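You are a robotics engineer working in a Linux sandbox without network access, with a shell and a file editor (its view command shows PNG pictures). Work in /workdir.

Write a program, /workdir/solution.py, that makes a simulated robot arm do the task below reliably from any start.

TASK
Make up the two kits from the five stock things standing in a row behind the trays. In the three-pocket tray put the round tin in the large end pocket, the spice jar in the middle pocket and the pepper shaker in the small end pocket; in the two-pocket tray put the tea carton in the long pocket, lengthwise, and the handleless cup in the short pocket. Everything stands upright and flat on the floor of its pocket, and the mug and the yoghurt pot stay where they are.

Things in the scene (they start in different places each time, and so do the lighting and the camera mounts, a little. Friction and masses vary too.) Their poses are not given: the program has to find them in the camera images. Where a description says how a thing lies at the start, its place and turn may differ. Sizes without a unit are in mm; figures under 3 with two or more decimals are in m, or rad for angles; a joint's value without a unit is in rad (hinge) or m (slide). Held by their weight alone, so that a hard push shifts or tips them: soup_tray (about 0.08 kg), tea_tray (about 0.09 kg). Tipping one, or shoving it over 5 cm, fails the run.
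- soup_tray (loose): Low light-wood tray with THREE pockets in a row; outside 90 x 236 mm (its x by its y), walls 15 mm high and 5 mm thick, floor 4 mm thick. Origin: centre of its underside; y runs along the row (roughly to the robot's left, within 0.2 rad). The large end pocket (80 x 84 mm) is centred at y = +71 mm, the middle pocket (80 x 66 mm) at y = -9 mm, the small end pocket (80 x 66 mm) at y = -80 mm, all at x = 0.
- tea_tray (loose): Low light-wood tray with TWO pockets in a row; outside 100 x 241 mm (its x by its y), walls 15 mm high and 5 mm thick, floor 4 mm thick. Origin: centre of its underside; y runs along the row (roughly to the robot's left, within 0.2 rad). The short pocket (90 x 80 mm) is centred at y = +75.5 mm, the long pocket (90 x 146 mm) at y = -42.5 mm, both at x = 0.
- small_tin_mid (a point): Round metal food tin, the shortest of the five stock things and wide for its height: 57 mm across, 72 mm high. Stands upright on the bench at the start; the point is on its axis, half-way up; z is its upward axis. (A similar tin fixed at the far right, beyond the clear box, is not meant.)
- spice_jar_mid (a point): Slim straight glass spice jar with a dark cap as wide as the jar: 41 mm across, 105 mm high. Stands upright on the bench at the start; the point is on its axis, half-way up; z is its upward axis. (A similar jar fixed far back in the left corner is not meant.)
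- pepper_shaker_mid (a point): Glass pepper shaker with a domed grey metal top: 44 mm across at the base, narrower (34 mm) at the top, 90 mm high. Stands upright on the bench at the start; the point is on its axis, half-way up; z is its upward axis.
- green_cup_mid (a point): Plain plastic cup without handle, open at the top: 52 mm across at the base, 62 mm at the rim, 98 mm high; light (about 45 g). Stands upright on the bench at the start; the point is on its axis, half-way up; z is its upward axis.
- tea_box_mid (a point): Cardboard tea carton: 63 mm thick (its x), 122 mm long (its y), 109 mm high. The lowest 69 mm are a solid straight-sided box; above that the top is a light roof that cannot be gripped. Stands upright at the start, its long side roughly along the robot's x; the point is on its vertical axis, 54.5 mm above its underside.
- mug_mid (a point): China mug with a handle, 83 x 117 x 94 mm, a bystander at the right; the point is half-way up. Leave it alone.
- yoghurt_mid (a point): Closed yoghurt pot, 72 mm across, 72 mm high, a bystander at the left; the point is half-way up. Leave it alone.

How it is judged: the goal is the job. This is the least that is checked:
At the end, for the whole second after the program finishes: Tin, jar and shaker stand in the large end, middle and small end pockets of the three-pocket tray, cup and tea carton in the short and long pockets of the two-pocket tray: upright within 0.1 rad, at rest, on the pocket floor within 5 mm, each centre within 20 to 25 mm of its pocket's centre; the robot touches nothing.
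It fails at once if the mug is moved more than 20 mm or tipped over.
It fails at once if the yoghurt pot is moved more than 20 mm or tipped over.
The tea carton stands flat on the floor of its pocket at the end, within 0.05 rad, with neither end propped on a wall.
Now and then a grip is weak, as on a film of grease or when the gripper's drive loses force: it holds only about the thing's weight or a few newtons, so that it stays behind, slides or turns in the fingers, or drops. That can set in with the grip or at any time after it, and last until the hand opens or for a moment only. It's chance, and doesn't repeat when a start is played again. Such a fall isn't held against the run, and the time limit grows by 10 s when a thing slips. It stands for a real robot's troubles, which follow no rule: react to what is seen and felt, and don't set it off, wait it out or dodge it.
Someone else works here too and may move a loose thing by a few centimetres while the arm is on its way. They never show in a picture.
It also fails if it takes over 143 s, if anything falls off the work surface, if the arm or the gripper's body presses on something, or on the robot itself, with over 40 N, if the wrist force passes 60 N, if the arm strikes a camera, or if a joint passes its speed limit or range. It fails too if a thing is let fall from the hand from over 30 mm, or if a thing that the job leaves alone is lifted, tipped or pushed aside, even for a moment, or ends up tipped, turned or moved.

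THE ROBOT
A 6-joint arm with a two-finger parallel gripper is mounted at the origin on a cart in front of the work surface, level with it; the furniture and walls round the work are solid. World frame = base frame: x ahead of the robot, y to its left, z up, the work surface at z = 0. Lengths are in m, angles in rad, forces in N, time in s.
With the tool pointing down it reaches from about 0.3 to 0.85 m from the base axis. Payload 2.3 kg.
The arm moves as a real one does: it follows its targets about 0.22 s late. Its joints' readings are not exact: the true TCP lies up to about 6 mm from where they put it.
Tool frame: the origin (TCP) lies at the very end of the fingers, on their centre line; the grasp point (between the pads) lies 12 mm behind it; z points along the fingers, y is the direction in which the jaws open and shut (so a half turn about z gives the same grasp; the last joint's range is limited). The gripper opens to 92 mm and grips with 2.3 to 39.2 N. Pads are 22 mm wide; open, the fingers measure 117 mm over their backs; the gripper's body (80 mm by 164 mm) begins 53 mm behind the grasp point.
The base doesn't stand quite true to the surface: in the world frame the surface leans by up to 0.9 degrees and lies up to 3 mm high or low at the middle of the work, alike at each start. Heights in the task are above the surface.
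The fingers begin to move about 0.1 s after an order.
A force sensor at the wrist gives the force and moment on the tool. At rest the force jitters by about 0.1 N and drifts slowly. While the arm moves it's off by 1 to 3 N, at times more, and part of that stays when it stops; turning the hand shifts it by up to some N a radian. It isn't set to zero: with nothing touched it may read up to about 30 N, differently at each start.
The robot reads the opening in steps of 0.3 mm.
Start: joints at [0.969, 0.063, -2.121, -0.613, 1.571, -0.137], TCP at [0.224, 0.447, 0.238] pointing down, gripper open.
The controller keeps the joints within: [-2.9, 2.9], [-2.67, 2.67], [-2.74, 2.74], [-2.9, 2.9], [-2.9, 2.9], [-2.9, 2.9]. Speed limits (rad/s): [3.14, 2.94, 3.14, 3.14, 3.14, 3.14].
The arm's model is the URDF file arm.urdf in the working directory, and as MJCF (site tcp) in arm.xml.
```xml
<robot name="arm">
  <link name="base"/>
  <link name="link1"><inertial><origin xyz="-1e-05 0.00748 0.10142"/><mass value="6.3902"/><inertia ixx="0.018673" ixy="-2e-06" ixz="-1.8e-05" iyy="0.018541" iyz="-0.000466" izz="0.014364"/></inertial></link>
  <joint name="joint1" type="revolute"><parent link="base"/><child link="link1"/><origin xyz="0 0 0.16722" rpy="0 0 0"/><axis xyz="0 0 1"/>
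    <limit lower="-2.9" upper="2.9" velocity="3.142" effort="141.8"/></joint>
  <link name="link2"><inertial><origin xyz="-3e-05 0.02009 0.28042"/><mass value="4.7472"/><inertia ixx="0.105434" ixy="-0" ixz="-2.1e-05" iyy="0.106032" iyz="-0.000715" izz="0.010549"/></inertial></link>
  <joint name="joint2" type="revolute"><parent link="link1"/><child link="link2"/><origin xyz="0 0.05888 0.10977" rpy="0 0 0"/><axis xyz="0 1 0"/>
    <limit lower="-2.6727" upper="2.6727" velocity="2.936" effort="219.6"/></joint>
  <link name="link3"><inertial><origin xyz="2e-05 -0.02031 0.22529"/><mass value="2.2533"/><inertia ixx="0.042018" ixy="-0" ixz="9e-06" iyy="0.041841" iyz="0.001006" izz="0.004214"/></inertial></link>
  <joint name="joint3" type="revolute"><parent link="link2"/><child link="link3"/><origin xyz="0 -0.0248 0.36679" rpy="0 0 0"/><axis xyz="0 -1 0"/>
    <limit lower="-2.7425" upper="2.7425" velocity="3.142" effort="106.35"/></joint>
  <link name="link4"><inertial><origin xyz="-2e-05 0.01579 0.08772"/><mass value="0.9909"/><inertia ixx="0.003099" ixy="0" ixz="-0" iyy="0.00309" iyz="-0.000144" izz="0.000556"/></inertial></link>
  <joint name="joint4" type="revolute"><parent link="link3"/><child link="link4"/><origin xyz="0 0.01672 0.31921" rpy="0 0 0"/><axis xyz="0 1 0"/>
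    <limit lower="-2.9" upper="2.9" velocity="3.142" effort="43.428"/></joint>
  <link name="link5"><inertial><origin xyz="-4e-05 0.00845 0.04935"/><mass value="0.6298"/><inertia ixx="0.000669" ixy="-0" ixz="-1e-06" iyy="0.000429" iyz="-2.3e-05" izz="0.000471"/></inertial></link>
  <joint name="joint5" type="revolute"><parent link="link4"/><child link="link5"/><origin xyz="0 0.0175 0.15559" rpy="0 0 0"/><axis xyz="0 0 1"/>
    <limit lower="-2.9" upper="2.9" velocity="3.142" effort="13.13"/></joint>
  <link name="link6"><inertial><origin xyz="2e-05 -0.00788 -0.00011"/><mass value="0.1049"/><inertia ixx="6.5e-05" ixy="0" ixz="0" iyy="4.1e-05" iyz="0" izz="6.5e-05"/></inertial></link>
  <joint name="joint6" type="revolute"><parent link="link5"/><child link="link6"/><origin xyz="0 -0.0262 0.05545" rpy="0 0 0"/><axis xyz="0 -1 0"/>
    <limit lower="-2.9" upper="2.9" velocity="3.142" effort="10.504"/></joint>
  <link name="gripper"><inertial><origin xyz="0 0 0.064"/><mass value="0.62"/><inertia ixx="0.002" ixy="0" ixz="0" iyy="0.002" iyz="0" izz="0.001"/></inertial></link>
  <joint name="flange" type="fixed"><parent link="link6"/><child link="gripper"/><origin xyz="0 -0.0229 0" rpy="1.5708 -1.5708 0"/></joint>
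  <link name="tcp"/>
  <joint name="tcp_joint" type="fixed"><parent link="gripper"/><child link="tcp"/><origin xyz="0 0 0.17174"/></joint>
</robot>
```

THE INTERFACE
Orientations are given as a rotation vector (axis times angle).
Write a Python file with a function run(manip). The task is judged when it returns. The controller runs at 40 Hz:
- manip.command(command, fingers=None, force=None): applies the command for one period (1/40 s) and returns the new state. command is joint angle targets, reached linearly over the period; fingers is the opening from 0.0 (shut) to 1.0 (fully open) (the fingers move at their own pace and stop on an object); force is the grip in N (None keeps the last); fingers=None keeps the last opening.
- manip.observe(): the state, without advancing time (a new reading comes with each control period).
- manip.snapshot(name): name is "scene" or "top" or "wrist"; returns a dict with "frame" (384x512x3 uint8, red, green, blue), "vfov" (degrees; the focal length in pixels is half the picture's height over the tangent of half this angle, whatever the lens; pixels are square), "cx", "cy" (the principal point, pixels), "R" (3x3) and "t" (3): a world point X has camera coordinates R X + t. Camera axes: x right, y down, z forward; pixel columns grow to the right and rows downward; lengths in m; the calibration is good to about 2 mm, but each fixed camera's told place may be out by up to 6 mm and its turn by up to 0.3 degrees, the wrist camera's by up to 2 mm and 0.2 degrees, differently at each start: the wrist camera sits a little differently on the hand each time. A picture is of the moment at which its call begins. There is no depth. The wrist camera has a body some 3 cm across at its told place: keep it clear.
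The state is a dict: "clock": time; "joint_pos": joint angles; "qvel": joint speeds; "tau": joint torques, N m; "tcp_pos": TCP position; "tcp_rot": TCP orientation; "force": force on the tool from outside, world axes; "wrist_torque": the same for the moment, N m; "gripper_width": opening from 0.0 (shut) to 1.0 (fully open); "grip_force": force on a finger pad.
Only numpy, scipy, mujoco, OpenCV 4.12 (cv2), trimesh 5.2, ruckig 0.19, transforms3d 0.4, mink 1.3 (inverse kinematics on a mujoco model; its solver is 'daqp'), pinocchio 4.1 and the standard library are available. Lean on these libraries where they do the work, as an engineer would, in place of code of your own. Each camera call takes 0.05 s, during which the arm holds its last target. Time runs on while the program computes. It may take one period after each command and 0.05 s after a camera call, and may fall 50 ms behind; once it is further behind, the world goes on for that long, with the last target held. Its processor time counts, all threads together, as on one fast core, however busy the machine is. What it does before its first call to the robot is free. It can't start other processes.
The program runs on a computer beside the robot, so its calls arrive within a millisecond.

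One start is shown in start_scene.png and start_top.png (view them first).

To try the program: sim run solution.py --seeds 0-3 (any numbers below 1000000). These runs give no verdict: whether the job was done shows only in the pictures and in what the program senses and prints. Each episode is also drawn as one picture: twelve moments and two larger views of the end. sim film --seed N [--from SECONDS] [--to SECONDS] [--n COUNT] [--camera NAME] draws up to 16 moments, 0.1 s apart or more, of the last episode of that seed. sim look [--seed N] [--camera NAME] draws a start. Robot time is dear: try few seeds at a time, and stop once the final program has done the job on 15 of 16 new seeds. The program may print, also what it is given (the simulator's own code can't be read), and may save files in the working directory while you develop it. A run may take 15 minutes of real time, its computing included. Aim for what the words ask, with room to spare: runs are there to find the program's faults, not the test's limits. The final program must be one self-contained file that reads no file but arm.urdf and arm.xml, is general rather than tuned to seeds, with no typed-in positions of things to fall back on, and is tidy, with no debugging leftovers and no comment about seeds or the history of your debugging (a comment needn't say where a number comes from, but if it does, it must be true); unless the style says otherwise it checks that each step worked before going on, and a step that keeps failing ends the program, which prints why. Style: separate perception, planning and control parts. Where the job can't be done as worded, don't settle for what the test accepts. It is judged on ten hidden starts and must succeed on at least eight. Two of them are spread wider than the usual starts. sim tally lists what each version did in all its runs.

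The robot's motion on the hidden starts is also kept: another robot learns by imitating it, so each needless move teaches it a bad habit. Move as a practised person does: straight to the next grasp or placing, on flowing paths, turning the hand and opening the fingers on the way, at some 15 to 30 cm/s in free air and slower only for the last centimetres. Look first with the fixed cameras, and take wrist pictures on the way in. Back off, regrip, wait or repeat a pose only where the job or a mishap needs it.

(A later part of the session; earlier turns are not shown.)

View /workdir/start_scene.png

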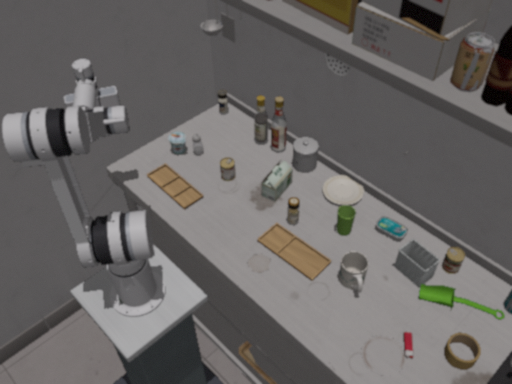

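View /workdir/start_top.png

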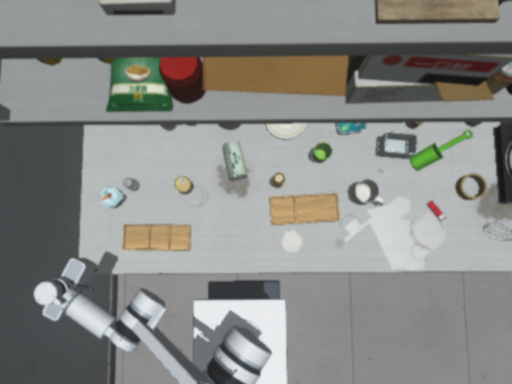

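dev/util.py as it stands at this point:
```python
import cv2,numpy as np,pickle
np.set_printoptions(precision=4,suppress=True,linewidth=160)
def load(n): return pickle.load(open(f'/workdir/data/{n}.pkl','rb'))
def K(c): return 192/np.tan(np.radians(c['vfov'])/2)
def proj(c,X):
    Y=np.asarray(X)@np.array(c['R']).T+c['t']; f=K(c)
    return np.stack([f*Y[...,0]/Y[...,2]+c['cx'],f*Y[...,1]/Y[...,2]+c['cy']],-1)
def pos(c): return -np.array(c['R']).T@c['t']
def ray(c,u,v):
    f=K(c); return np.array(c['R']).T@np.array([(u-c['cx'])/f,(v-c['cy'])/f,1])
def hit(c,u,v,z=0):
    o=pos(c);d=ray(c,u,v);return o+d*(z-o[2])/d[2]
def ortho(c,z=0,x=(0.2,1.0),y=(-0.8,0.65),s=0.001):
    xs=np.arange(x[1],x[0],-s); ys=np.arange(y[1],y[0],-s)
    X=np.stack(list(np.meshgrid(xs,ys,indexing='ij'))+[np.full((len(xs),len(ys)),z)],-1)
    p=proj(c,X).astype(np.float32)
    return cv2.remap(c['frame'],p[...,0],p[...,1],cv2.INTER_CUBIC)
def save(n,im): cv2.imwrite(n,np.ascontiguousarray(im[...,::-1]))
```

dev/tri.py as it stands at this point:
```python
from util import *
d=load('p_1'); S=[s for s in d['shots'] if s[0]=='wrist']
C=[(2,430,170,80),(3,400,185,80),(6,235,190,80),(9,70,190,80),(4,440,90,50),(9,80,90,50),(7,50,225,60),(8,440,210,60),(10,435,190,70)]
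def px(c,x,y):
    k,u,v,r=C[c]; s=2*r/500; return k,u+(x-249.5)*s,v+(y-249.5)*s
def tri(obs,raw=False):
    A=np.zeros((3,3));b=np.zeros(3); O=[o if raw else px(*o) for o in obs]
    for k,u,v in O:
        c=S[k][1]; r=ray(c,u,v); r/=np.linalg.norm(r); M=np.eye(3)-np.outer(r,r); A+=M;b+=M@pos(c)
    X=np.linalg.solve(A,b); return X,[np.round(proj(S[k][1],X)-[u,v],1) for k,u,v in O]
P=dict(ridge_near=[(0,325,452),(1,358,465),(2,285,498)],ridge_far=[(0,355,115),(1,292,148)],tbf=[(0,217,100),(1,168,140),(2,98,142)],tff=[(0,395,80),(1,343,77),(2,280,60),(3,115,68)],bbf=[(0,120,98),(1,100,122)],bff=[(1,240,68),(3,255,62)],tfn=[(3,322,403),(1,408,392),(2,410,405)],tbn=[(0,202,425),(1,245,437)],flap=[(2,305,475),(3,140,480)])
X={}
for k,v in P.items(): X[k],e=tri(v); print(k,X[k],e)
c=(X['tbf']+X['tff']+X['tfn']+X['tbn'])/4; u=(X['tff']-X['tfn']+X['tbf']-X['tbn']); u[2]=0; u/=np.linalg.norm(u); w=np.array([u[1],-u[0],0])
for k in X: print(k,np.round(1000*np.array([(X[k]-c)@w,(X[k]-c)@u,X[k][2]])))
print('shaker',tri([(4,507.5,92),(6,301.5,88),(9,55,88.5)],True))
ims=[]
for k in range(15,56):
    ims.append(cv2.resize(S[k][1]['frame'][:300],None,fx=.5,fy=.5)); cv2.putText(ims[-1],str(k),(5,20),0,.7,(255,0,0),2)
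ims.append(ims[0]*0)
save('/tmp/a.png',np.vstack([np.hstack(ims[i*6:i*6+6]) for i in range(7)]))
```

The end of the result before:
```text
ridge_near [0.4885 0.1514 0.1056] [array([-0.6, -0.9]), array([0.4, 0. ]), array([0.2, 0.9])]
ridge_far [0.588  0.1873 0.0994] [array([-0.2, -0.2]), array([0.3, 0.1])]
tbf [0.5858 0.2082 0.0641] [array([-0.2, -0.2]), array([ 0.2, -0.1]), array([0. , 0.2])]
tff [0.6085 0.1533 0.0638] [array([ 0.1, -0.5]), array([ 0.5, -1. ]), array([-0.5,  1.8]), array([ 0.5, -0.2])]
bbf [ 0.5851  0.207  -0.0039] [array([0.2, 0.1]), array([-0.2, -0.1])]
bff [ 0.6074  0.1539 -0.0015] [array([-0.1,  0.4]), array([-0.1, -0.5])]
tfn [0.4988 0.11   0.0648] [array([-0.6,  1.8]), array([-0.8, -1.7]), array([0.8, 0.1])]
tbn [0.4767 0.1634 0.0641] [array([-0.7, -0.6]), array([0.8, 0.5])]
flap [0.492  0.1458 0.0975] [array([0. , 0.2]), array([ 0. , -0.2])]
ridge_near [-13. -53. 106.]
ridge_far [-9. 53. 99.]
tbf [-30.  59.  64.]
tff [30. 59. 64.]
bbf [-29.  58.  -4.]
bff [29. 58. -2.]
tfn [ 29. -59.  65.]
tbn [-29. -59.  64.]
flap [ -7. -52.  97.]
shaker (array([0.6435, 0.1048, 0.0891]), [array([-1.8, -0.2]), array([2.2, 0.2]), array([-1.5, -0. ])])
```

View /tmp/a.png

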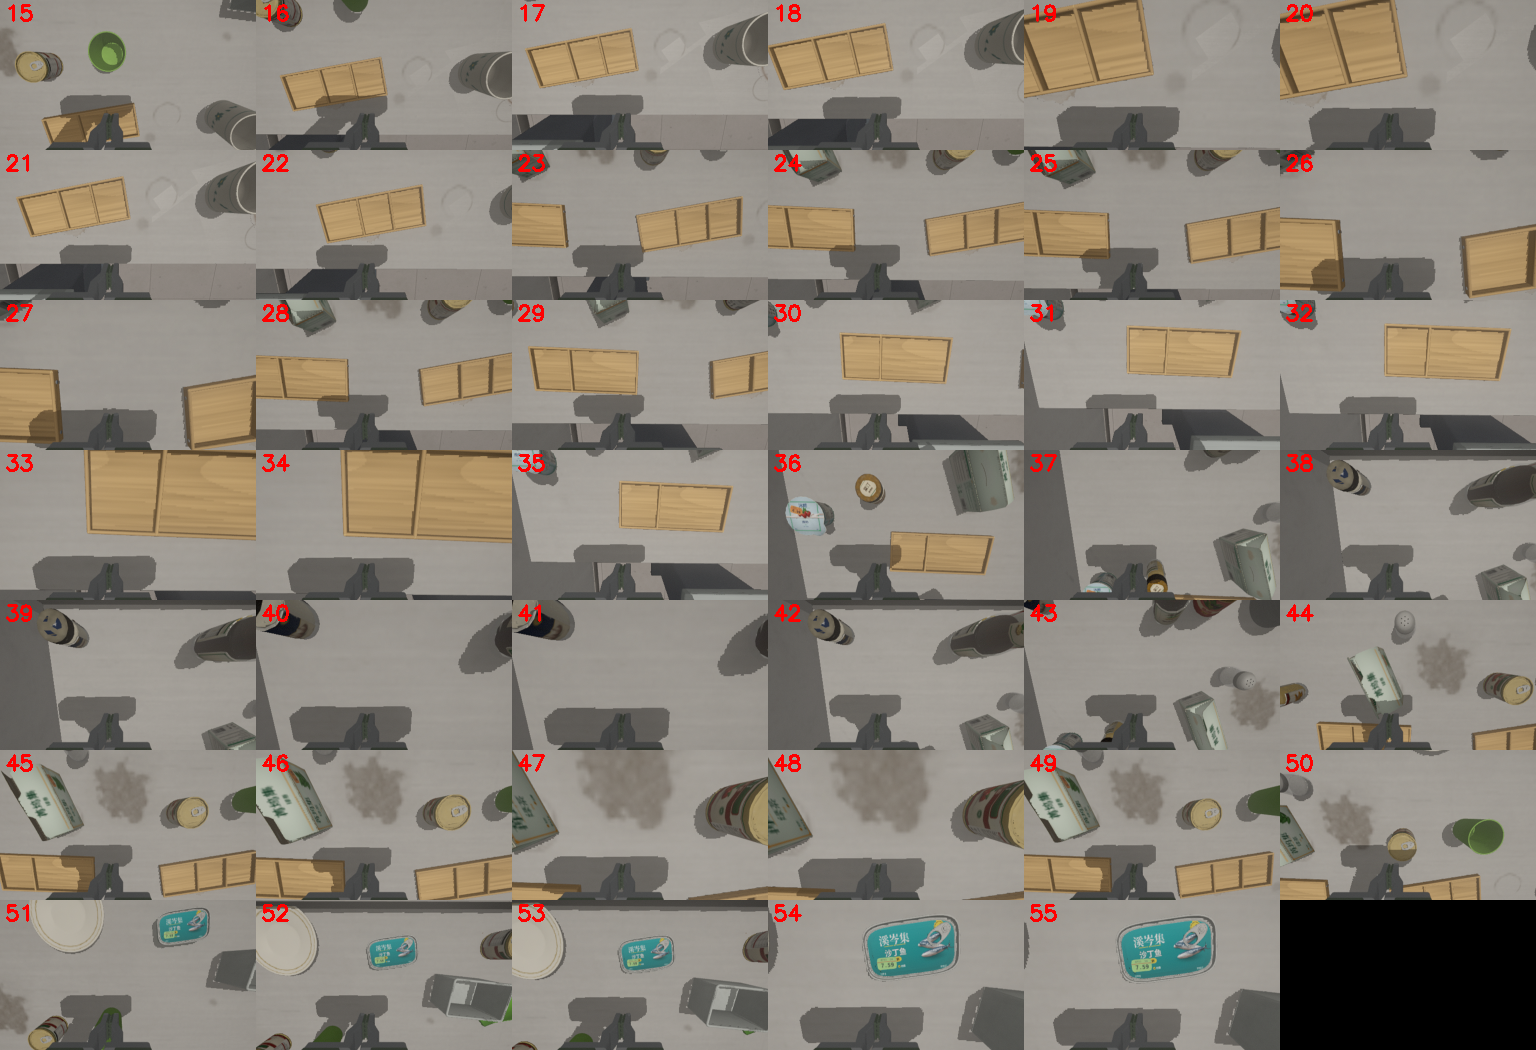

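```bash
cd /workdir/dev; cat > per.py <<'E'
import numpy as np, cv2
from scipy.spatial.transform import Rotation
def turn(yaw): return Rotation.from_euler('z',yaw).as_matrix()
def unit(v): return v/(np.linalg.norm(v,axis=-1,keepdims=True)+1e-12)
def circle(r,z,n=24):
    a=np.arange(n)*2*np.pi/n
    return np.c_[r*np.cos(a),r*np.sin(a),np.full(n,z)]/1000
def oblong(x0,x1,hy,z):
    return np.array([[x1,-hy,z],[x1,hy,z],[x0,hy,z],[x0,-hy,z]])/1000
class Shape:
    def __init__(self,rings,paints,lines=(),step=0.008):
        rings=np.array(rings); nxt=np.roll(rings,-1,1)
        normal=unit(np.cross(nxt[1:]-rings[:-1],rings[1:]-nxt[:-1]))
        self.hull=rings.reshape(-1,3)
        edges=[];patches=[]
        def edge(a,b,n1,n2,marked):
            L=np.linalg.norm(b-a)
            if L>1e-4:
                k=max(1,round(L/step))
                for u in (np.arange(k)+.5)/k: edges.append([*(a+u*(b-a)),*((b-a)/k),*n1,*n2,marked or n1@n2<0.75])
        for i,paint in enumerate(paints):
            for j in range(rings.shape[1]):
                a,b,c,d=rings[i,j],nxt[i,j],rings[i+1,j],nxt[i+1,j]
                n=normal[i,j]
                if abs(n[2])<0.999: edge(a,c,n,normal[i,j-1],False)
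                if i: edge(a,b,n,normal[i-1,j],paint!=paints[i-1])
                area=np.linalg.norm(np.cross(d-a,c-b))/2
                ku,kv=(max(1,round(np.linalg.norm(e)/(2*step))) for e in (b-a,c-a))
                for u in (np.arange(ku)+.5)/ku:
                    for v in (np.arange(kv)+.5)/kv:
                        patches.append([*((1-v)*(a+u*(b-a))+v*(c+u*(d-c))),*(n*area/(ku*kv)),i])
        up=np.array([0,0,1.])
        for a,b in lines: edge(np.array(a)/1000,np.array(b)/1000,up,up,True)
        e=np.array(edges);p=np.array(patches)
        self.ep,self.et,self.n1,self.n2,self.marked=e[:,:3],e[:,3:6],e[:,6:9],e[:,9:12],e[:,12]>0
        self.pp,self.pn,self.band=p[:,:3],p[:,3:6],p[:,6].astype(int); self.paints=paints
    def edges(self,eye):
        to=eye-self.ep; f1=(to*self.n1).sum(1)>0; f2=(to*self.n2).sum(1)>0
        k=(f1!=f2)|(self.marked&f1)
        return self.ep[k],self.et[k]
    def patches(self,eye):
        w=(unit(eye-self.pp)*self.pn).sum(1); k=w>0.3*np.linalg.norm(self.pn,axis=1)
        return self.pp[k],w[k],self.band[k]
def revolve(profile,paints): return Shape([circle(*p) for p in profile],paints)
def tray(w,l,divs):
    return Shape([oblong(0,0,0,0),oblong(-w/2,w/2,l/2,0),oblong(-w/2,w/2,l/2,15),oblong(0,0,0,15)],['wood']*3,[((5-w/2,y+s,15),(w/2-5,y+s,15)) for y in divs for s in(-2.5,2.5)])
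SH=dict(
 soup=tray(90,236,[26.5,-44.5]), tea=tray(100,241,[33]),
 cup=revolve([(0,0),(26,0),(31,98),(0,98)],['green']*3),
 carton=Shape([oblong(0,0,0,0),oblong(-30,30,59,0),oblong(-30,30,59,68.5),oblong(-12,-10,54,107),oblong(-11,-11,0,107)],['a','a','b','b']),
 yoghurt=revolve([(0,0),(28,0),(33,68),(36,70),(0,72)],['a','a','a','b']),
 mug=revolve([(0,0),(39,0),(41.5,94),(0,94)],['a','a','a']),
 tin=revolve([(0,0),(28.5,0),(28.5,72),(0,72)],['a','a','b']),
 jar=revolve([(0,0),(20.5,0),(20.5,80),(20.5,105),(12,105),(0,105)],['a','a','b','c','d']),
 shaker=revolve([(0,0),(22,0),(22,20),(17,64),(17,76),(14,84),(8,89),(0,90)],['a','a','a','b','b','b','b']),
)
class View:
    def __init__(self,shot):
        self.R,self.t=np.array(shot['R']),np.array(shot['t']); fr=shot['frame']; self.frame=fr
        self.f=fr.shape[0]/2/np.tan(np.radians(shot['vfov'])/2); self.c=np.array([shot['cx'],shot['cy']])
        self.eye=-self.R.T@self.t
        g=np.mgrid[.27:.75:.02,-.45:.55:.02,0:1].reshape(3,-1).T
        px=self.project(g).round().astype(int); px=px[(px>=0).all(1)&(px<[512,300]).all(1)]
        white=np.median(fr[px[:,1],px[:,0]],0).astype(np.float32)
        self.white=white
        L=cv2.log(cv2.GaussianBlur(fr.astype(np.float32),(0,0),0.7)/white+0.1)-np.float32(np.log(1.1))
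        self.col=cv2.transform(L,np.array([[1/3,1/3,1/3],[1,-1,0],[.5,.5,-1]],np.float32))
        F=self.col*np.array([1,3,2],np.float32)
        gx=cv2.Sobel(F,-1,1,0,scale=1/8); gy=cv2.Sobel(F,-1,0,1,scale=1/8)
        s=np.ones((1,3),np.float32)
        xx,yy,xy=(cv2.transform(a,s) for a in (gx*gx,gy*gy,gx*gy))
        n=xx+yy+0.05**2
        self.edge=cv2.merge([(xx-yy)/n,2*xy/n])
    def project(self,X):
        Y=X@self.R.T+self.t
        return self.f*Y[...,:2]/Y[...,2:]+self.c
    def sample(self,img,pts,offs):
        A=(pts@self.R.T+self.t).astype(np.float32); B=(offs@self.R.T).astype(np.float32)
        z=np.float32(self.f)/(A[None,:,2]+B[:,None,2])
        return cv2.remap(img,(A[None,:,0]+B[:,None,0])*z+np.float32(self.c[0]),(A[None,:,1]+B[:,None,1])*z+np.float32(self.c[1]),cv2.INTER_LINEAR)
def edge_score(v,sh,R,o,offs):
    eye=R.T@(v.eye-o); p,t=sh.edges(eye); p=p@R.T+o; t=t@R.T
    d=v.project(p+t/2)-v.project(p-t/2); w=np.linalg.norm(d,axis=1); a=2*np.arctan2(d[:,1],d[:,0])
    W=-np.c_[np.cos(a),np.sin(a)]*(w/w.sum())[:,None]
    return v.sample(v.edge,p,offs).reshape(len(offs),-1)@W.ravel().astype(np.float32)
def draw(im,v,sh,R,o,s,col=(255,0,0)):
    p,t=sh.edges(R.T@(v.eye-o)); 
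    for u in v.project(p@R.T+o): cv2.circle(im,tuple(((u+.5)*s-.5).round().astype(int)),1,col,-1)
E
cat > t1.py <<'E'
from util import *
from per import *
import time
REG=dict(soup=(.32,.52,-.3,.38),tea=(.32,.52,-.3,.38),mug=(.35,.65,-.6,-.3),yoghurt=(.38,.65,.3,.55))
def scan(v,name,step=.004):
    x0,x1,y0,y1=REG.get(name,(.46,.76,-.4,.48)); sh=SH[name]
    yaws=dict(soup=np.arange(-.24,.25,.04),tea=np.arange(-.24,.25,.04),carton=-np.pi/2+np.arange(-.8,.81,.1)).get(name,[0])
    xs=np.arange(x0,x1,step); ys=np.arange(y0,y1,step); out=np.zeros((len(yaws),len(xs),len(ys)),np.float32)
    for k,yaw in enumerate(yaws):
        for idx in np.array_split(np.arange(len(ys)),5):
            g=np.stack(np.meshgrid(xs,ys[idx],[0],indexing='ij'),-1).reshape(-1,3); o=g.mean(0)
            out[k][:,idx]=edge_score(v,sh,turn(yaw),o,g-o).reshape(len(xs),-1)
    return out,yaws,xs,ys
ims=[];res={}
for i in range(24):
    d=load(f's_{i}'); T,S=View(d['top']),View(d['scene']); s=2
    a,b=[cv2.resize(v.frame,None,fx=s,fy=s,interpolation=cv2.INTER_CUBIC) for v in (T,S)]
    for n in SH:
        A,yaws,xs,ys=scan(T,n); B=scan(S,n)[0]
        C=A+np.array([cv2.dilate(x,np.ones((7,7))) for x in B])
        k,ix,iy=np.unravel_index(C.argmax(),C.shape); o=np.array([xs[ix],ys[iy],0]); R=turn(yaws[k])
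        sub=B[k,max(ix-3,0):ix+4,max(iy-3,0):iy+4]; jx,jy=np.unravel_index(sub.argmax(),sub.shape); o2=np.array([xs[max(ix-3,0)+jx],ys[max(iy-3,0)+jy],0])
        res[i,n]=(R,o,o2)
        col=dict(tin=(255,255,0),jar=(0,0,255),shaker=(255,0,255),tea=(0,255,255)).get(n,(255,0,0))
        draw(a,T,SH[n],R,o,s,col); draw(b,S,SH[n],R,o2,s,col)
    ims.append(a[200:540,140:860])
pickle.dump(res,open('/tmp/res.pkl','wb'))
save('/tmp/a.png',np.vstack([np.hstack(ims[i*3:i*3+3]) for i in range(8)]))
E
time python t1.py
```

View /tmp/a.png

```text

real	0m30.692s
user	1m57.317s
sys	0m0.341s
```

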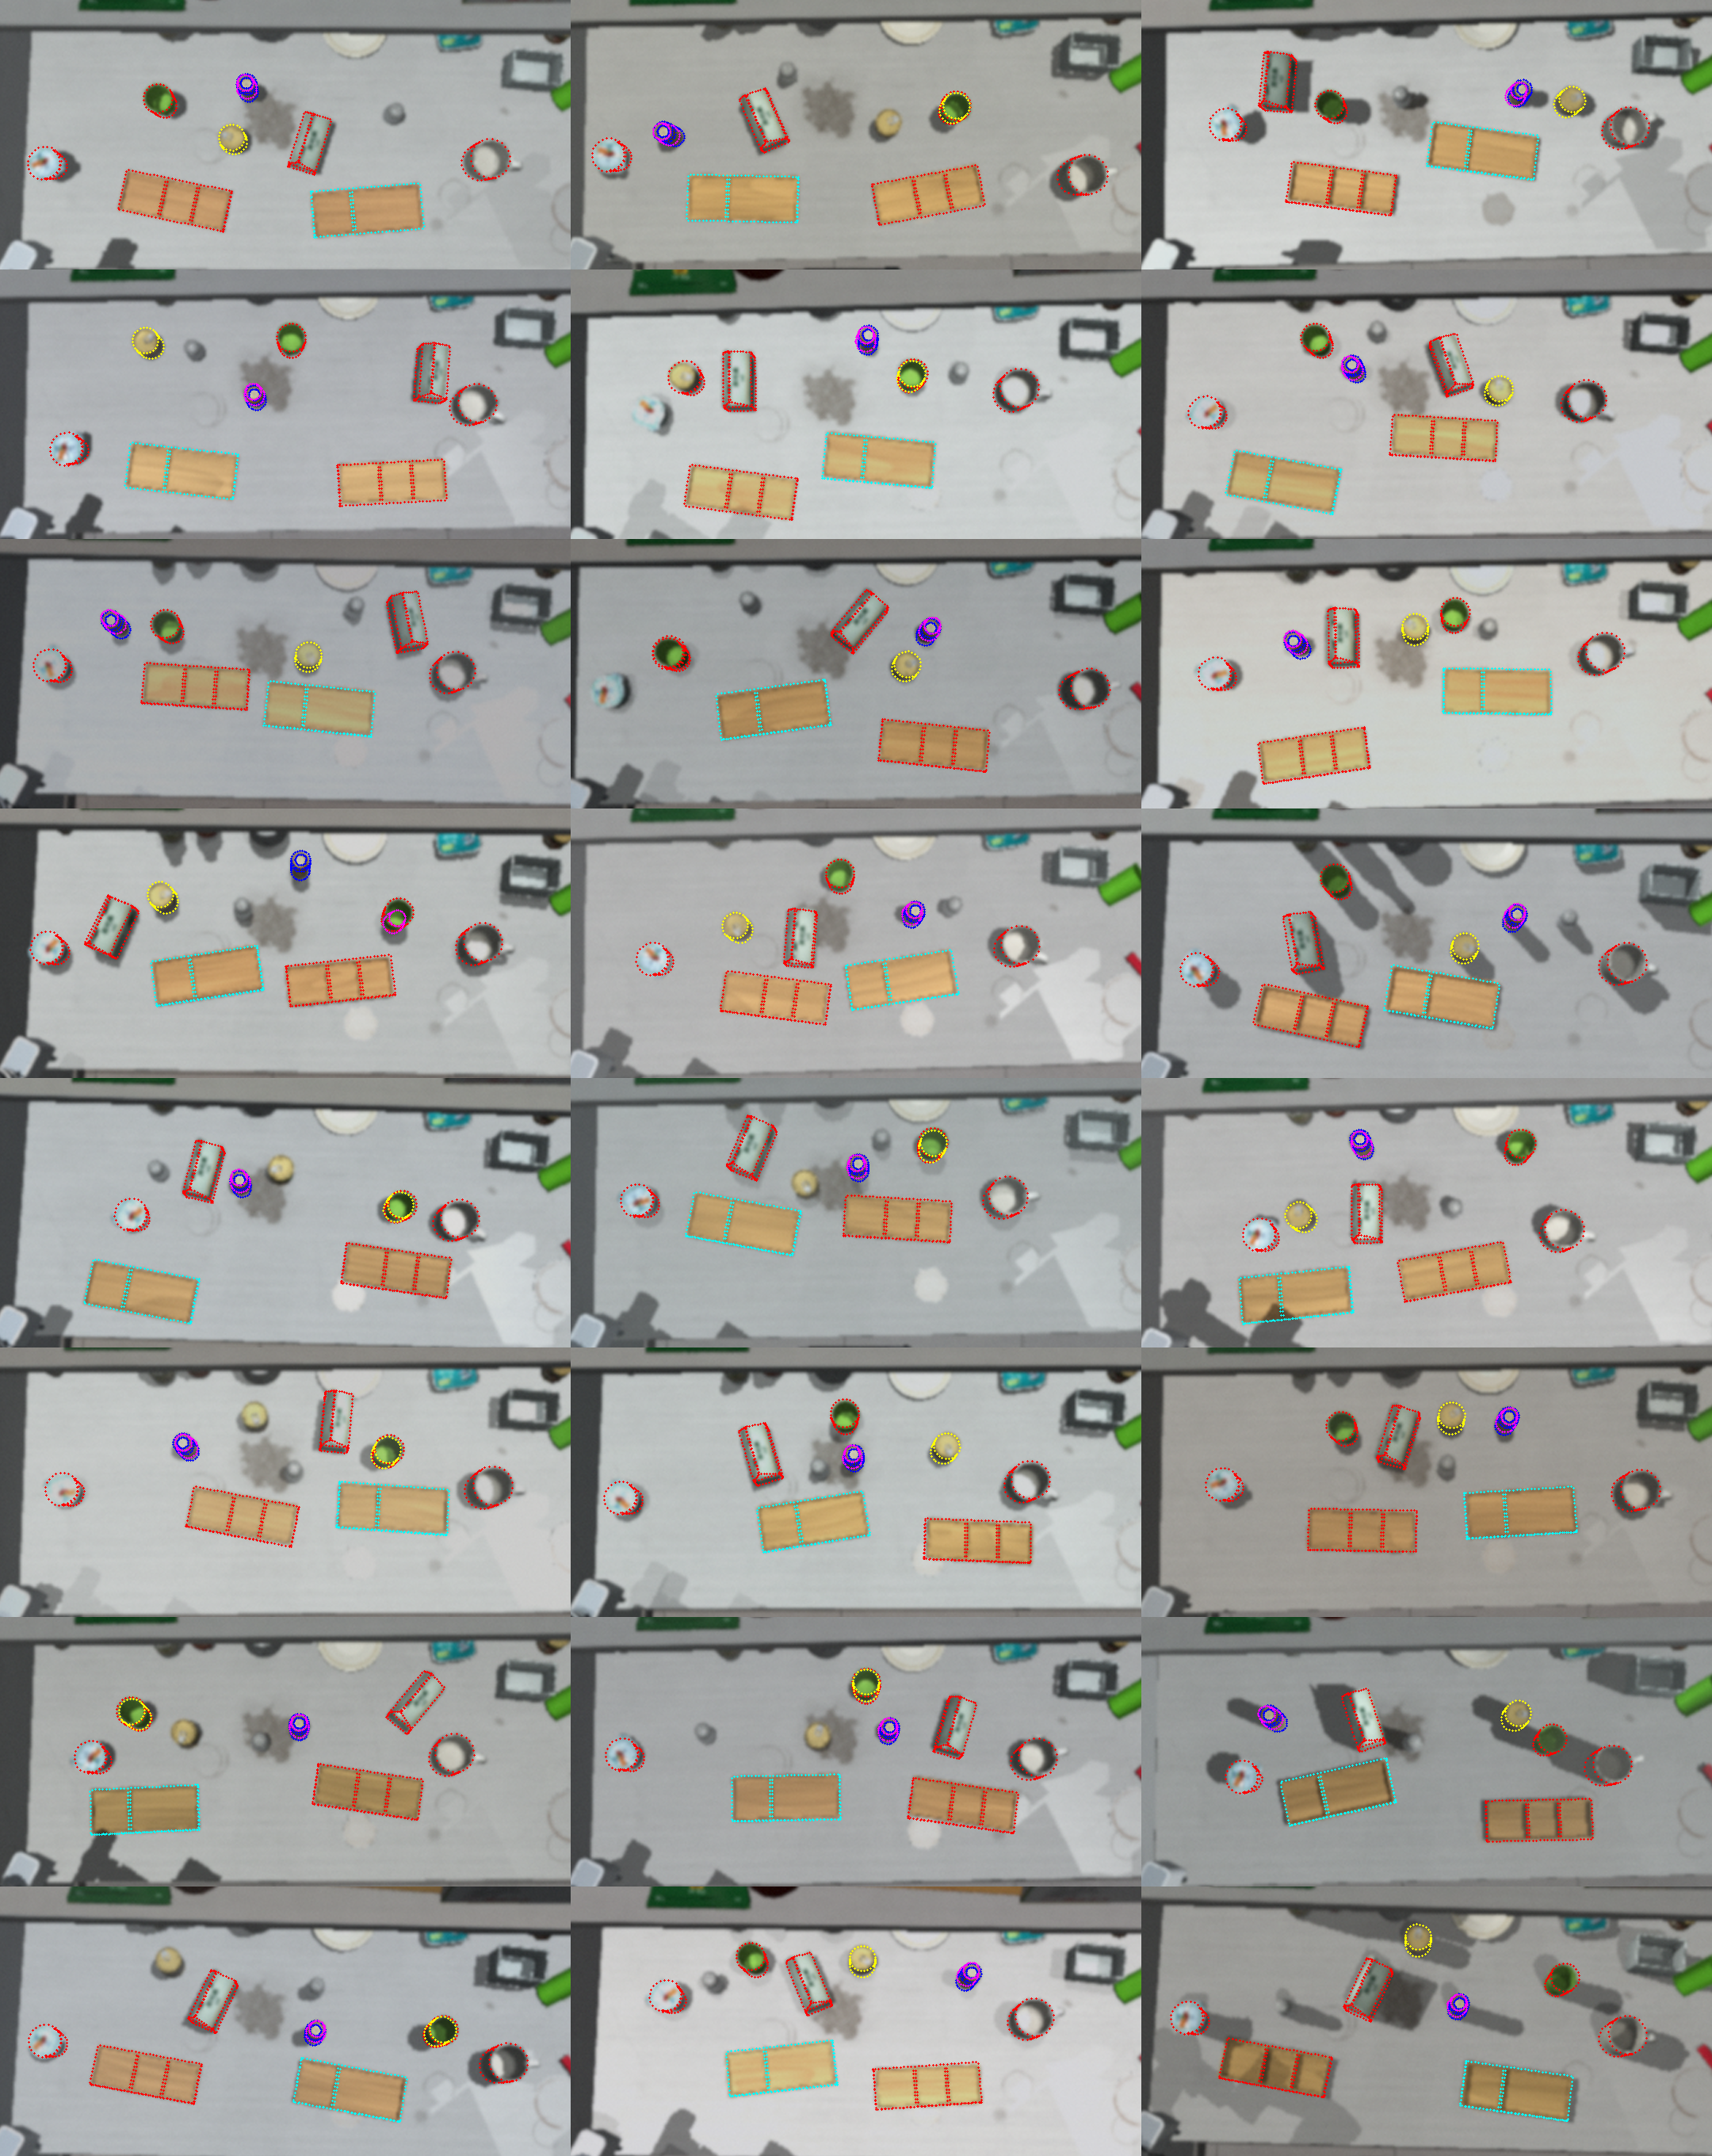

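```bash
cd /workdir/dev; export OPENBLAS_NUM_THREADS=1; cat > t2.py <<'E'
from util import *
from per import *
src=open('t1.py').read(); exec(src[:src.index('ims=[];res')])
res={}; stats={}; tiles=[]
for i in range(24):
    d=load(f's_{i}'); T,S=View(d['top']),View(d['scene']); done=[]; line=''
    for n in ['soup','tea','cup','carton','mug','jar','tin','yoghurt','shaker']:
        A,yaws,xs,ys=scan(T,n); B=scan(S,n)[0]
        C=A+np.array([cv2.dilate(x,np.ones((7,7))) for x in B])
        for p,r in done: C[:,np.hypot(xs[:,None]-p[0],ys[None]-p[1])<r+.02]=-1
        k,ix,iy=np.unravel_index(C.argmax(),C.shape); o=np.array([xs[ix],ys[iy],0]); R=turn(yaws[k]); best=C.max()
        sub=B[k,max(ix-3,0):ix+4,max(iy-3,0):iy+4]; jx,jy=np.unravel_index(sub.argmax(),sub.shape); o2=np.array([xs[max(ix-3,0)+jx],ys[max(iy-3,0)+jy],0])
        res[i,n]=(R,o,o2)
        for dy in dict(soup=[-.08,-.04,0,.04,.08],tea=[-.08,-.04,0,.04,.08],carton=[-.04,0,.04]).get(n,[0]): done.append((o+R[:,1]*dy,.035))
        C[:,np.hypot(xs[:,None]-o[0],ys[None]-o[1])<.04]=-1
        line+=f' {n} {best:.2f}/{C.max():.2f}'
        if n in('soup','tea'): line+=str(np.round((o2-o)[:2]*1000))
        if n in('soup','tea','shaker'): line+=str(np.round(o[:2],2))
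        for nm,v,oo in(('T',T,o),('S',S,o2)):
            p,w,b=SH[n].patches(R.T@(v.eye-oo)); c=v.sample(v.col,p@R.T+oo,np.zeros((1,3)))[0]
            for bb in set(b): stats.setdefault((n,bb,nm),[]).append(np.median(c[b==bb],0))
            if n=='shaker':
                u=v.project(oo+[0,0,.045]); tiles.append(cv2.resize(cv2.getRectSubPix(v.frame,(48,48),tuple(u)),(192,192),interpolation=cv2.INTER_CUBIC))
    print(i,line)
pickle.dump(res,open('/tmp/res.pkl','wb'))
save('/tmp/a.png',np.vstack([np.hstack(tiles[i*8:i*8+8]) for i in range(6)]))
np.set_printoptions(precision=2)
for k in sorted(stats): s=np.array(stats[k]); print(k,np.median(s,0),np.percentile(s,5,0),np.percentile(s,95,0))
E
time python t2.py
```

View /tmp/a.png

```text
0  soup 1.55/1.36[-8.  4.][0.4  0.23] tea 1.60/0.96[-8.  0.][ 0.38 -0.2 ] cup 1.63/1.37 carton 0.96/0.73 mug 1.18/0.35 jar 1.44/0.89 tin 1.63/0.67 yoghurt 1.29/0.67 shaker 0.93/0.53[ 0.59 -0.26]
1  soup 1.46/1.35[ 8. -8.][ 0.37 -0.19] tea 1.58/0.94[ 8. -8.][0.37 0.22] cup 1.68/1.23 carton 1.02/0.48 mug 1.18/0.59 jar 1.47/0.69 tin 1.61/0.66 yoghurt 1.32/0.48 shaker 0.82/0.55[0.65 0.12]
2  soup 1.65/1.42[-8.  4.][0.41 0.17] tea 1.67/0.98[-12.   4.][ 0.49 -0.15] cup 1.59/1.26 carton 1.17/0.73 mug 1.22/0.70 jar 1.52/0.84 tin 1.63/0.92 yoghurt 1.22/0.81 shaker 0.77/0.68[0.58 0.12]
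3  soup 1.49/1.35[0. 0.][ 0.34 -0.26] tea 1.63/0.97[-4.  0.][0.38 0.2 ] cup 1.68/1.32 carton 1.02/0.58 mug 1.24/0.42 jar 1.53/0.72 tin 1.65/0.56 yoghurt 1.27/0.53 shaker 1.14/0.57[0.65 0.18]
4  soup 1.47/1.34[-4.  0.][0.36 0.22] tea 1.57/1.00[ 0. -4.][ 0.42 -0.08] cup 1.66/1.26 carton 1.11/0.57 mug 1.41/0.53 jar 1.48/0.84 tin 1.61/1.05 yoghurt 1.12/0.47 shaker 1.11/0.71[ 0.61 -0.27]
5  soup 1.41/1.34[ 0. -4.][ 0.46 -0.07] tea 1.60/0.92[-4. -4.][0.36 0.29] cup 1.61/1.31 carton 1.06/0.55 mug 1.36/0.43 jar 1.59/0.93 tin 1.71/1.00 yoghurt 1.20/0.60 shaker 1.16/0.51[0.7  0.08]
6  soup 1.44/1.25[0. 8.][0.49 0.16] tea 1.52/0.88[4. 8.][ 0.44 -0.12] cup 1.66/1.43 carton 1.03/0.59 mug 1.15/0.37 jar 1.47/0.90 tin 1.70/1.06 yoghurt 1.19/0.39 shaker 0.94/0.60[ 0.66 -0.19]
7  soup 1.49/1.39[-8. -4.][ 0.36 -0.22] tea 1.60/0.90[-8. -4.][0.44 0.13] cup 1.68/1.49 carton 1.21/0.69 mug 1.47/0.42 jar 1.59/0.85 tin 1.74/1.04 yoghurt 1.28/0.49 shaker 1.19/0.56[0.68 0.18]
8  soup 1.51/1.31[ 8. -4.][0.36 0.22] tea 1.59/0.89[8. 0.][ 0.49 -0.2 ] cup 1.69/1.30 carton 1.03/0.62 mug 1.34/0.37 jar 1.42/0.88 tin 1.62/1.01 yoghurt 1.25/0.47 shaker 1.05/0.47[ 0.63 -0.18]
9  soup 1.47/1.40[-12.   8.][ 0.45 -0.14] tea 1.61/0.90[-8.  4.][0.46 0.16] cup 1.67/1.32 carton 1.25/0.77 mug 1.24/0.55 jar 1.51/0.75 tin 1.63/0.78 yoghurt 1.31/0.48 shaker 0.97/0.63[0.59 0.08]
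10  soup 1.38/1.32[4. 4.][0.41 0.14] tea 1.56/0.91[4. 4.][ 0.44 -0.15] cup 1.71/1.41 carton 1.03/0.60 mug 1.00/0.28 jar 1.51/0.76 tin 1.67/0.94 yoghurt 1.25/0.43 shaker 0.70/0.55[ 0.6  -0.26]
11  soup 1.64/1.43[-4. -8.][0.38 0.23] tea 1.69/1.09[-4. -4.][ 0.42 -0.06] cup 1.68/1.36 carton 1.02/0.69 mug 1.10/0.59 jar 1.45/0.91 tin 1.71/1.01 yoghurt 1.34/0.96 shaker 0.83/0.67[ 0.52 -0.27]
12  soup 1.48/1.37[  0. -12.][ 0.41 -0.28] tea 1.62/1.06[ -4. -12.][0.35 0.28] cup 1.70/1.22 carton 1.11/0.53 mug 1.33/0.55 jar 1.51/0.70 tin 1.67/1.02 yoghurt 1.18/0.34 shaker 0.85/0.49[0.62 0.26]
13  soup 1.44/1.39[-8. -4.][ 0.5  -0.11] tea 1.62/0.90[-4. -4.][0.5  0.23] cup 1.69/1.31 carton 1.18/0.68 mug 1.23/0.30 jar 1.54/0.81 tin 1.68/1.01 yoghurt 1.44/0.68 shaker 1.05/0.54[ 0.68 -0.08]
14  soup 1.39/1.28[0. 0.][ 0.41 -0.08] tea 1.52/0.85[0. 8.][0.37 0.27] cup 1.66/1.36 carton 1.03/0.50 mug 1.07/0.27 jar 1.43/0.79 tin 1.62/0.96 yoghurt 1.25/0.46 shaker 0.76/0.45[ 0.55 -0.07]
15  soup 1.43/1.39[ 4. -4.][0.45 0.08] tea 1.59/1.00[ 4. -8.][ 0.47 -0.26] cup 1.63/1.16 carton 1.08/0.44 mug 1.39/0.50 jar 1.52/0.72 tin 1.68/0.91 yoghurt 1.17/0.52 shaker 0.81/0.46[ 0.55 -0.04]
16  soup 1.47/1.38[4. 4.][ 0.39 -0.3 ] tea 1.59/0.89[ 8. 12.][0.43 0.07] cup 1.63/1.41 carton 1.11/0.57 mug 1.34/0.65 jar 1.44/0.82 tin 1.72/0.92 yoghurt 1.40/0.44 shaker 1.01/0.65[0.55 0.06]
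17  soup 1.45/1.39[0. 4.][0.41 0.12] tea 1.60/0.96[ 4. -4.][ 0.44 -0.23] cup 1.49/1.40 carton 1.05/0.73 mug 1.15/0.50 jar 1.41/0.80 tin 1.64/1.01 yoghurt 1.27/0.60 shaker 0.92/0.72[ 0.54 -0.07]
18  soup 1.43/1.38[  0. -12.][ 0.44 -0.2 ] tea 1.57/0.97[ 4. -8.][0.4 0.3] cup 1.58/1.13 carton 1.08/0.57 mug 1.20/0.43 jar 1.46/0.65 tin 1.56/1.01 yoghurt 1.32/0.79 shaker 0.85/0.50[0.55 0.04]
19  soup 1.40/1.28[-12. -12.][ 0.41 -0.26] tea 1.52/1.01[-12. -12.][0.44 0.13] cup 1.61/1.15 carton 1.14/0.58 mug 1.29/0.39 jar 1.55/0.69 tin 1.53/0.94 yoghurt 1.41/0.54 shaker 0.98/0.72[0.58 0.31]
20  soup 1.61/1.28[4. 0.][ 0.37 -0.3 ] tea 1.58/0.91[4. 4.][0.44 0.15] cup 1.64/1.19 carton 0.96/0.58 mug 0.99/0.44 jar 1.39/0.75 tin 1.40/0.97 yoghurt 1.24/0.66 shaker 0.70/0.59[0.55 0.  ]
21  soup 1.41/1.38[0. 4.][0.43 0.28] tea 1.62/0.98[0. 0.][ 0.4  -0.18] cup 1.64/1.30 carton 1.15/0.66 mug 1.40/0.66 jar 1.58/0.78 tin 1.45/0.67 yoghurt 1.29/0.66 shaker 0.80/0.55[ 0.63 -0.1 ]
22  soup 1.41/1.32[-12.  -4.][ 0.4  -0.19] tea 1.56/0.87[-12.   0.][0.44 0.14] cup 1.63/1.26 carton 1.00/0.57 mug 1.35/0.38 jar 1.53/0.79 tin 1.66/1.06 yoghurt 1.18/0.48 shaker 1.09/0.54[0.63 0.3 ]
23  soup 1.61/1.40[-4.  8.][0.41 0.28] tea 1.70/0.93[-4.  4.][ 0.37 -0.26] cup 1.59/1.44 carton 1.13/0.70 mug 0.86/0.41 jar 1.55/0.96 tin 1.62/1.01 yoghurt 1.27/0.40 shaker 0.71/0.60[0.54 0.25]
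('carton', np.int64(1), 'S') [-0.43 -0.05  0.03] [-0.56 -0.06  0.01] [-0.23 -0.03  0.04]
('carton', np.int64(2), 'S') [-0.03 -0.04  0.02] [-0.19 -0.06  0.01] [ 0.04 -0.03  0.03]
('carton', np.int64(2), 'T') [-0.21 -0.07  0.01] [-0.34 -0.09  0.01] [-0.07 -0.06  0.02]
('carton', np.int64(3), 'S') [-0.06 -0.02  0.01] [-0.21 -0.04  0.  ] [-0.   -0.01  0.03]
('carton', np.int64(3), 'T') [-0.12 -0.07  0.02] [-0.21 -0.09  0.  ] [-0.08 -0.05  0.02]
('cup', np.int64(1), 'S') [-0.75 -0.21  0.37] [-0.92 -0.26  0.21] [-0.49 -0.12  0.47]
('cup', np.int64(2), 'S') [-0.67 -0.25  0.45] [-0.82 -0.27  0.29] [-0.4  -0.19  0.49]
('cup', np.int64(2), 'T') [-0.8 -0.3  0.5] [-1.01 -0.32  0.31] [-0.48 -0.2   0.53]
('jar', np.int64(1), 'S') [-0.46  0.05  0.12] [-0.57  0.02  0.06] [-0.31  0.07  0.17]
('jar', np.int64(2), 'S') [-0.84  0.08  0.18] [-1.02  0.05  0.12] [-0.62  0.12  0.3 ]
('jar', np.int64(3), 'S') [-0.23  0.08  0.19] [-0.43  0.06  0.15] [-0.16  0.1   0.29]
('jar', np.int64(3), 'T') [-0.39  0.13  0.3 ] [-0.48  0.12  0.25] [-0.33  0.15  0.34]
('jar', np.int64(4), 'S') [-0.03  0.04  0.14] [-0.06  0.02  0.13] [-0.01  0.06  0.17]
('jar', np.int64(4), 'T') [-0.03  0.05  0.17] [-0.09  0.02  0.09] [0.01 0.06 0.19]
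('mug', np.int64(1), 'S') [-0.38 -0.    0.02] [-0.52 -0.01  0.02] [-0.17  0.    0.03]
('mug', np.int64(2), 'S') [-0.38  0.01  0.04] [-0.55  0.    0.03] [-0.15  0.02  0.04]
('mug', np.int64(2), 'T') [-0.11  0.01  0.04] [-0.49  0.    0.  ] [0.05 0.02 0.05]
('shaker', np.int64(1), 'S') [-0.33 -0.   -0.  ] [-0.49 -0.01 -0.01] [-0.18  0.01  0.01]
('shaker', np.int64(2), 'S') [-0.25 -0.   -0.01] [-0.4  -0.01 -0.01] [-0.12  0.   -0.  ]
('shaker', np.int64(2), 'T') [-0.45 -0.01 -0.01] [-0.68 -0.02 -0.01] [-0.36 -0.   -0.  ]
('shaker', np.int64(3), 'S') [-0.36 -0.   -0.  ] [-0.44 -0.01 -0.01] [-0.03  0.    0.  ]
('shaker', np.int64(4), 'S') [-0.23 -0.   -0.  ] [-0.35 -0.01 -0.  ] [-0.08  0.    0.  ]
('shaker', np.int64(4), 'T') [-0.36 -0.01 -0.  ] [-0.72 -0.01 -0.01] [-0.24 -0.    0.01]
('shaker', np.int64(5), 'S') [-0.09 -0.   -0.  ] [-0.21 -0.01 -0.01] [-0.05 -0.    0.  ]
('shaker', np.int64(5), 'T') [-0.19 -0.01 -0.  ] [-0.71 -0.01 -0.01] [-0.13  0.    0.01]
('shaker', np.int64(6), 'S') [-0.07 -0.    0.  ] [-0.15 -0.01 -0.01] [-0.03  0.01  0.  ]
('shaker', np.int64(6), 'T') [-0.16 -0.01 -0.  ] [-0.72 -0.01 -0.01] [-0.11  0.    0.01]
('soup', np.int64(1), 'S') [-0.28  0.08  0.14] [-0.48  0.04  0.07] [-0.2   0.12  0.22]
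('soup', np.int64(2), 'S') [-0.14  0.15  0.33] [-0.22  0.12  0.29] [-0.1   0.18  0.37]
('soup', np.int64(2), 'T') [-0.19  0.19  0.43] [-0.29  0.11  0.38] [-0.12  0.23  0.48]
('tea', np.int64(1), 'S') [-0.3   0.08  0.13] [-0.43  0.04  0.08] [-0.19  0.11  0.21]
('tea', np.int64(2), 'S') [-0.14  0.15  0.33] [-0.2   0.12  0.29] [-0.08  0.18  0.37]
('tea', np.int64(2), 'T') [-0.21  0.19  0.44] [-0.28  0.13  0.37] [-0.1   0.23  0.48]
('tin', np.int64(1), 'S') [-0.48  0.03  0.07] [-0.62  0.02  0.05] [-0.31  0.05  0.13]
('tin', np.int64(2), 'S') [-0.14  0.06  0.25] [-0.17  0.06  0.21] [-0.11  0.07  0.28]
('tin', np.int64(2), 'T') [-0.14  0.08  0.33] [-0.19  0.02  0.27] [-0.08  0.09  0.36]
('yoghurt', np.int64(1), 'S') [-0.49 -0.06 -0.03] [-0.62 -0.07 -0.05] [-0.25 -0.03 -0.01]
('yoghurt', np.int64(3), 'S') [ 0.02 -0.05 -0.05] [-0.01 -0.06 -0.06] [ 0.05 -0.02 -0.02]
('yoghurt', np.int64(3), 'T') [ 0.01 -0.06 -0.06] [-0.05 -0.09 -0.08] [ 0.06 -0.02 -0.01]

real	0m25.203s
user	0m36.724s
sys	0m6.876s
```

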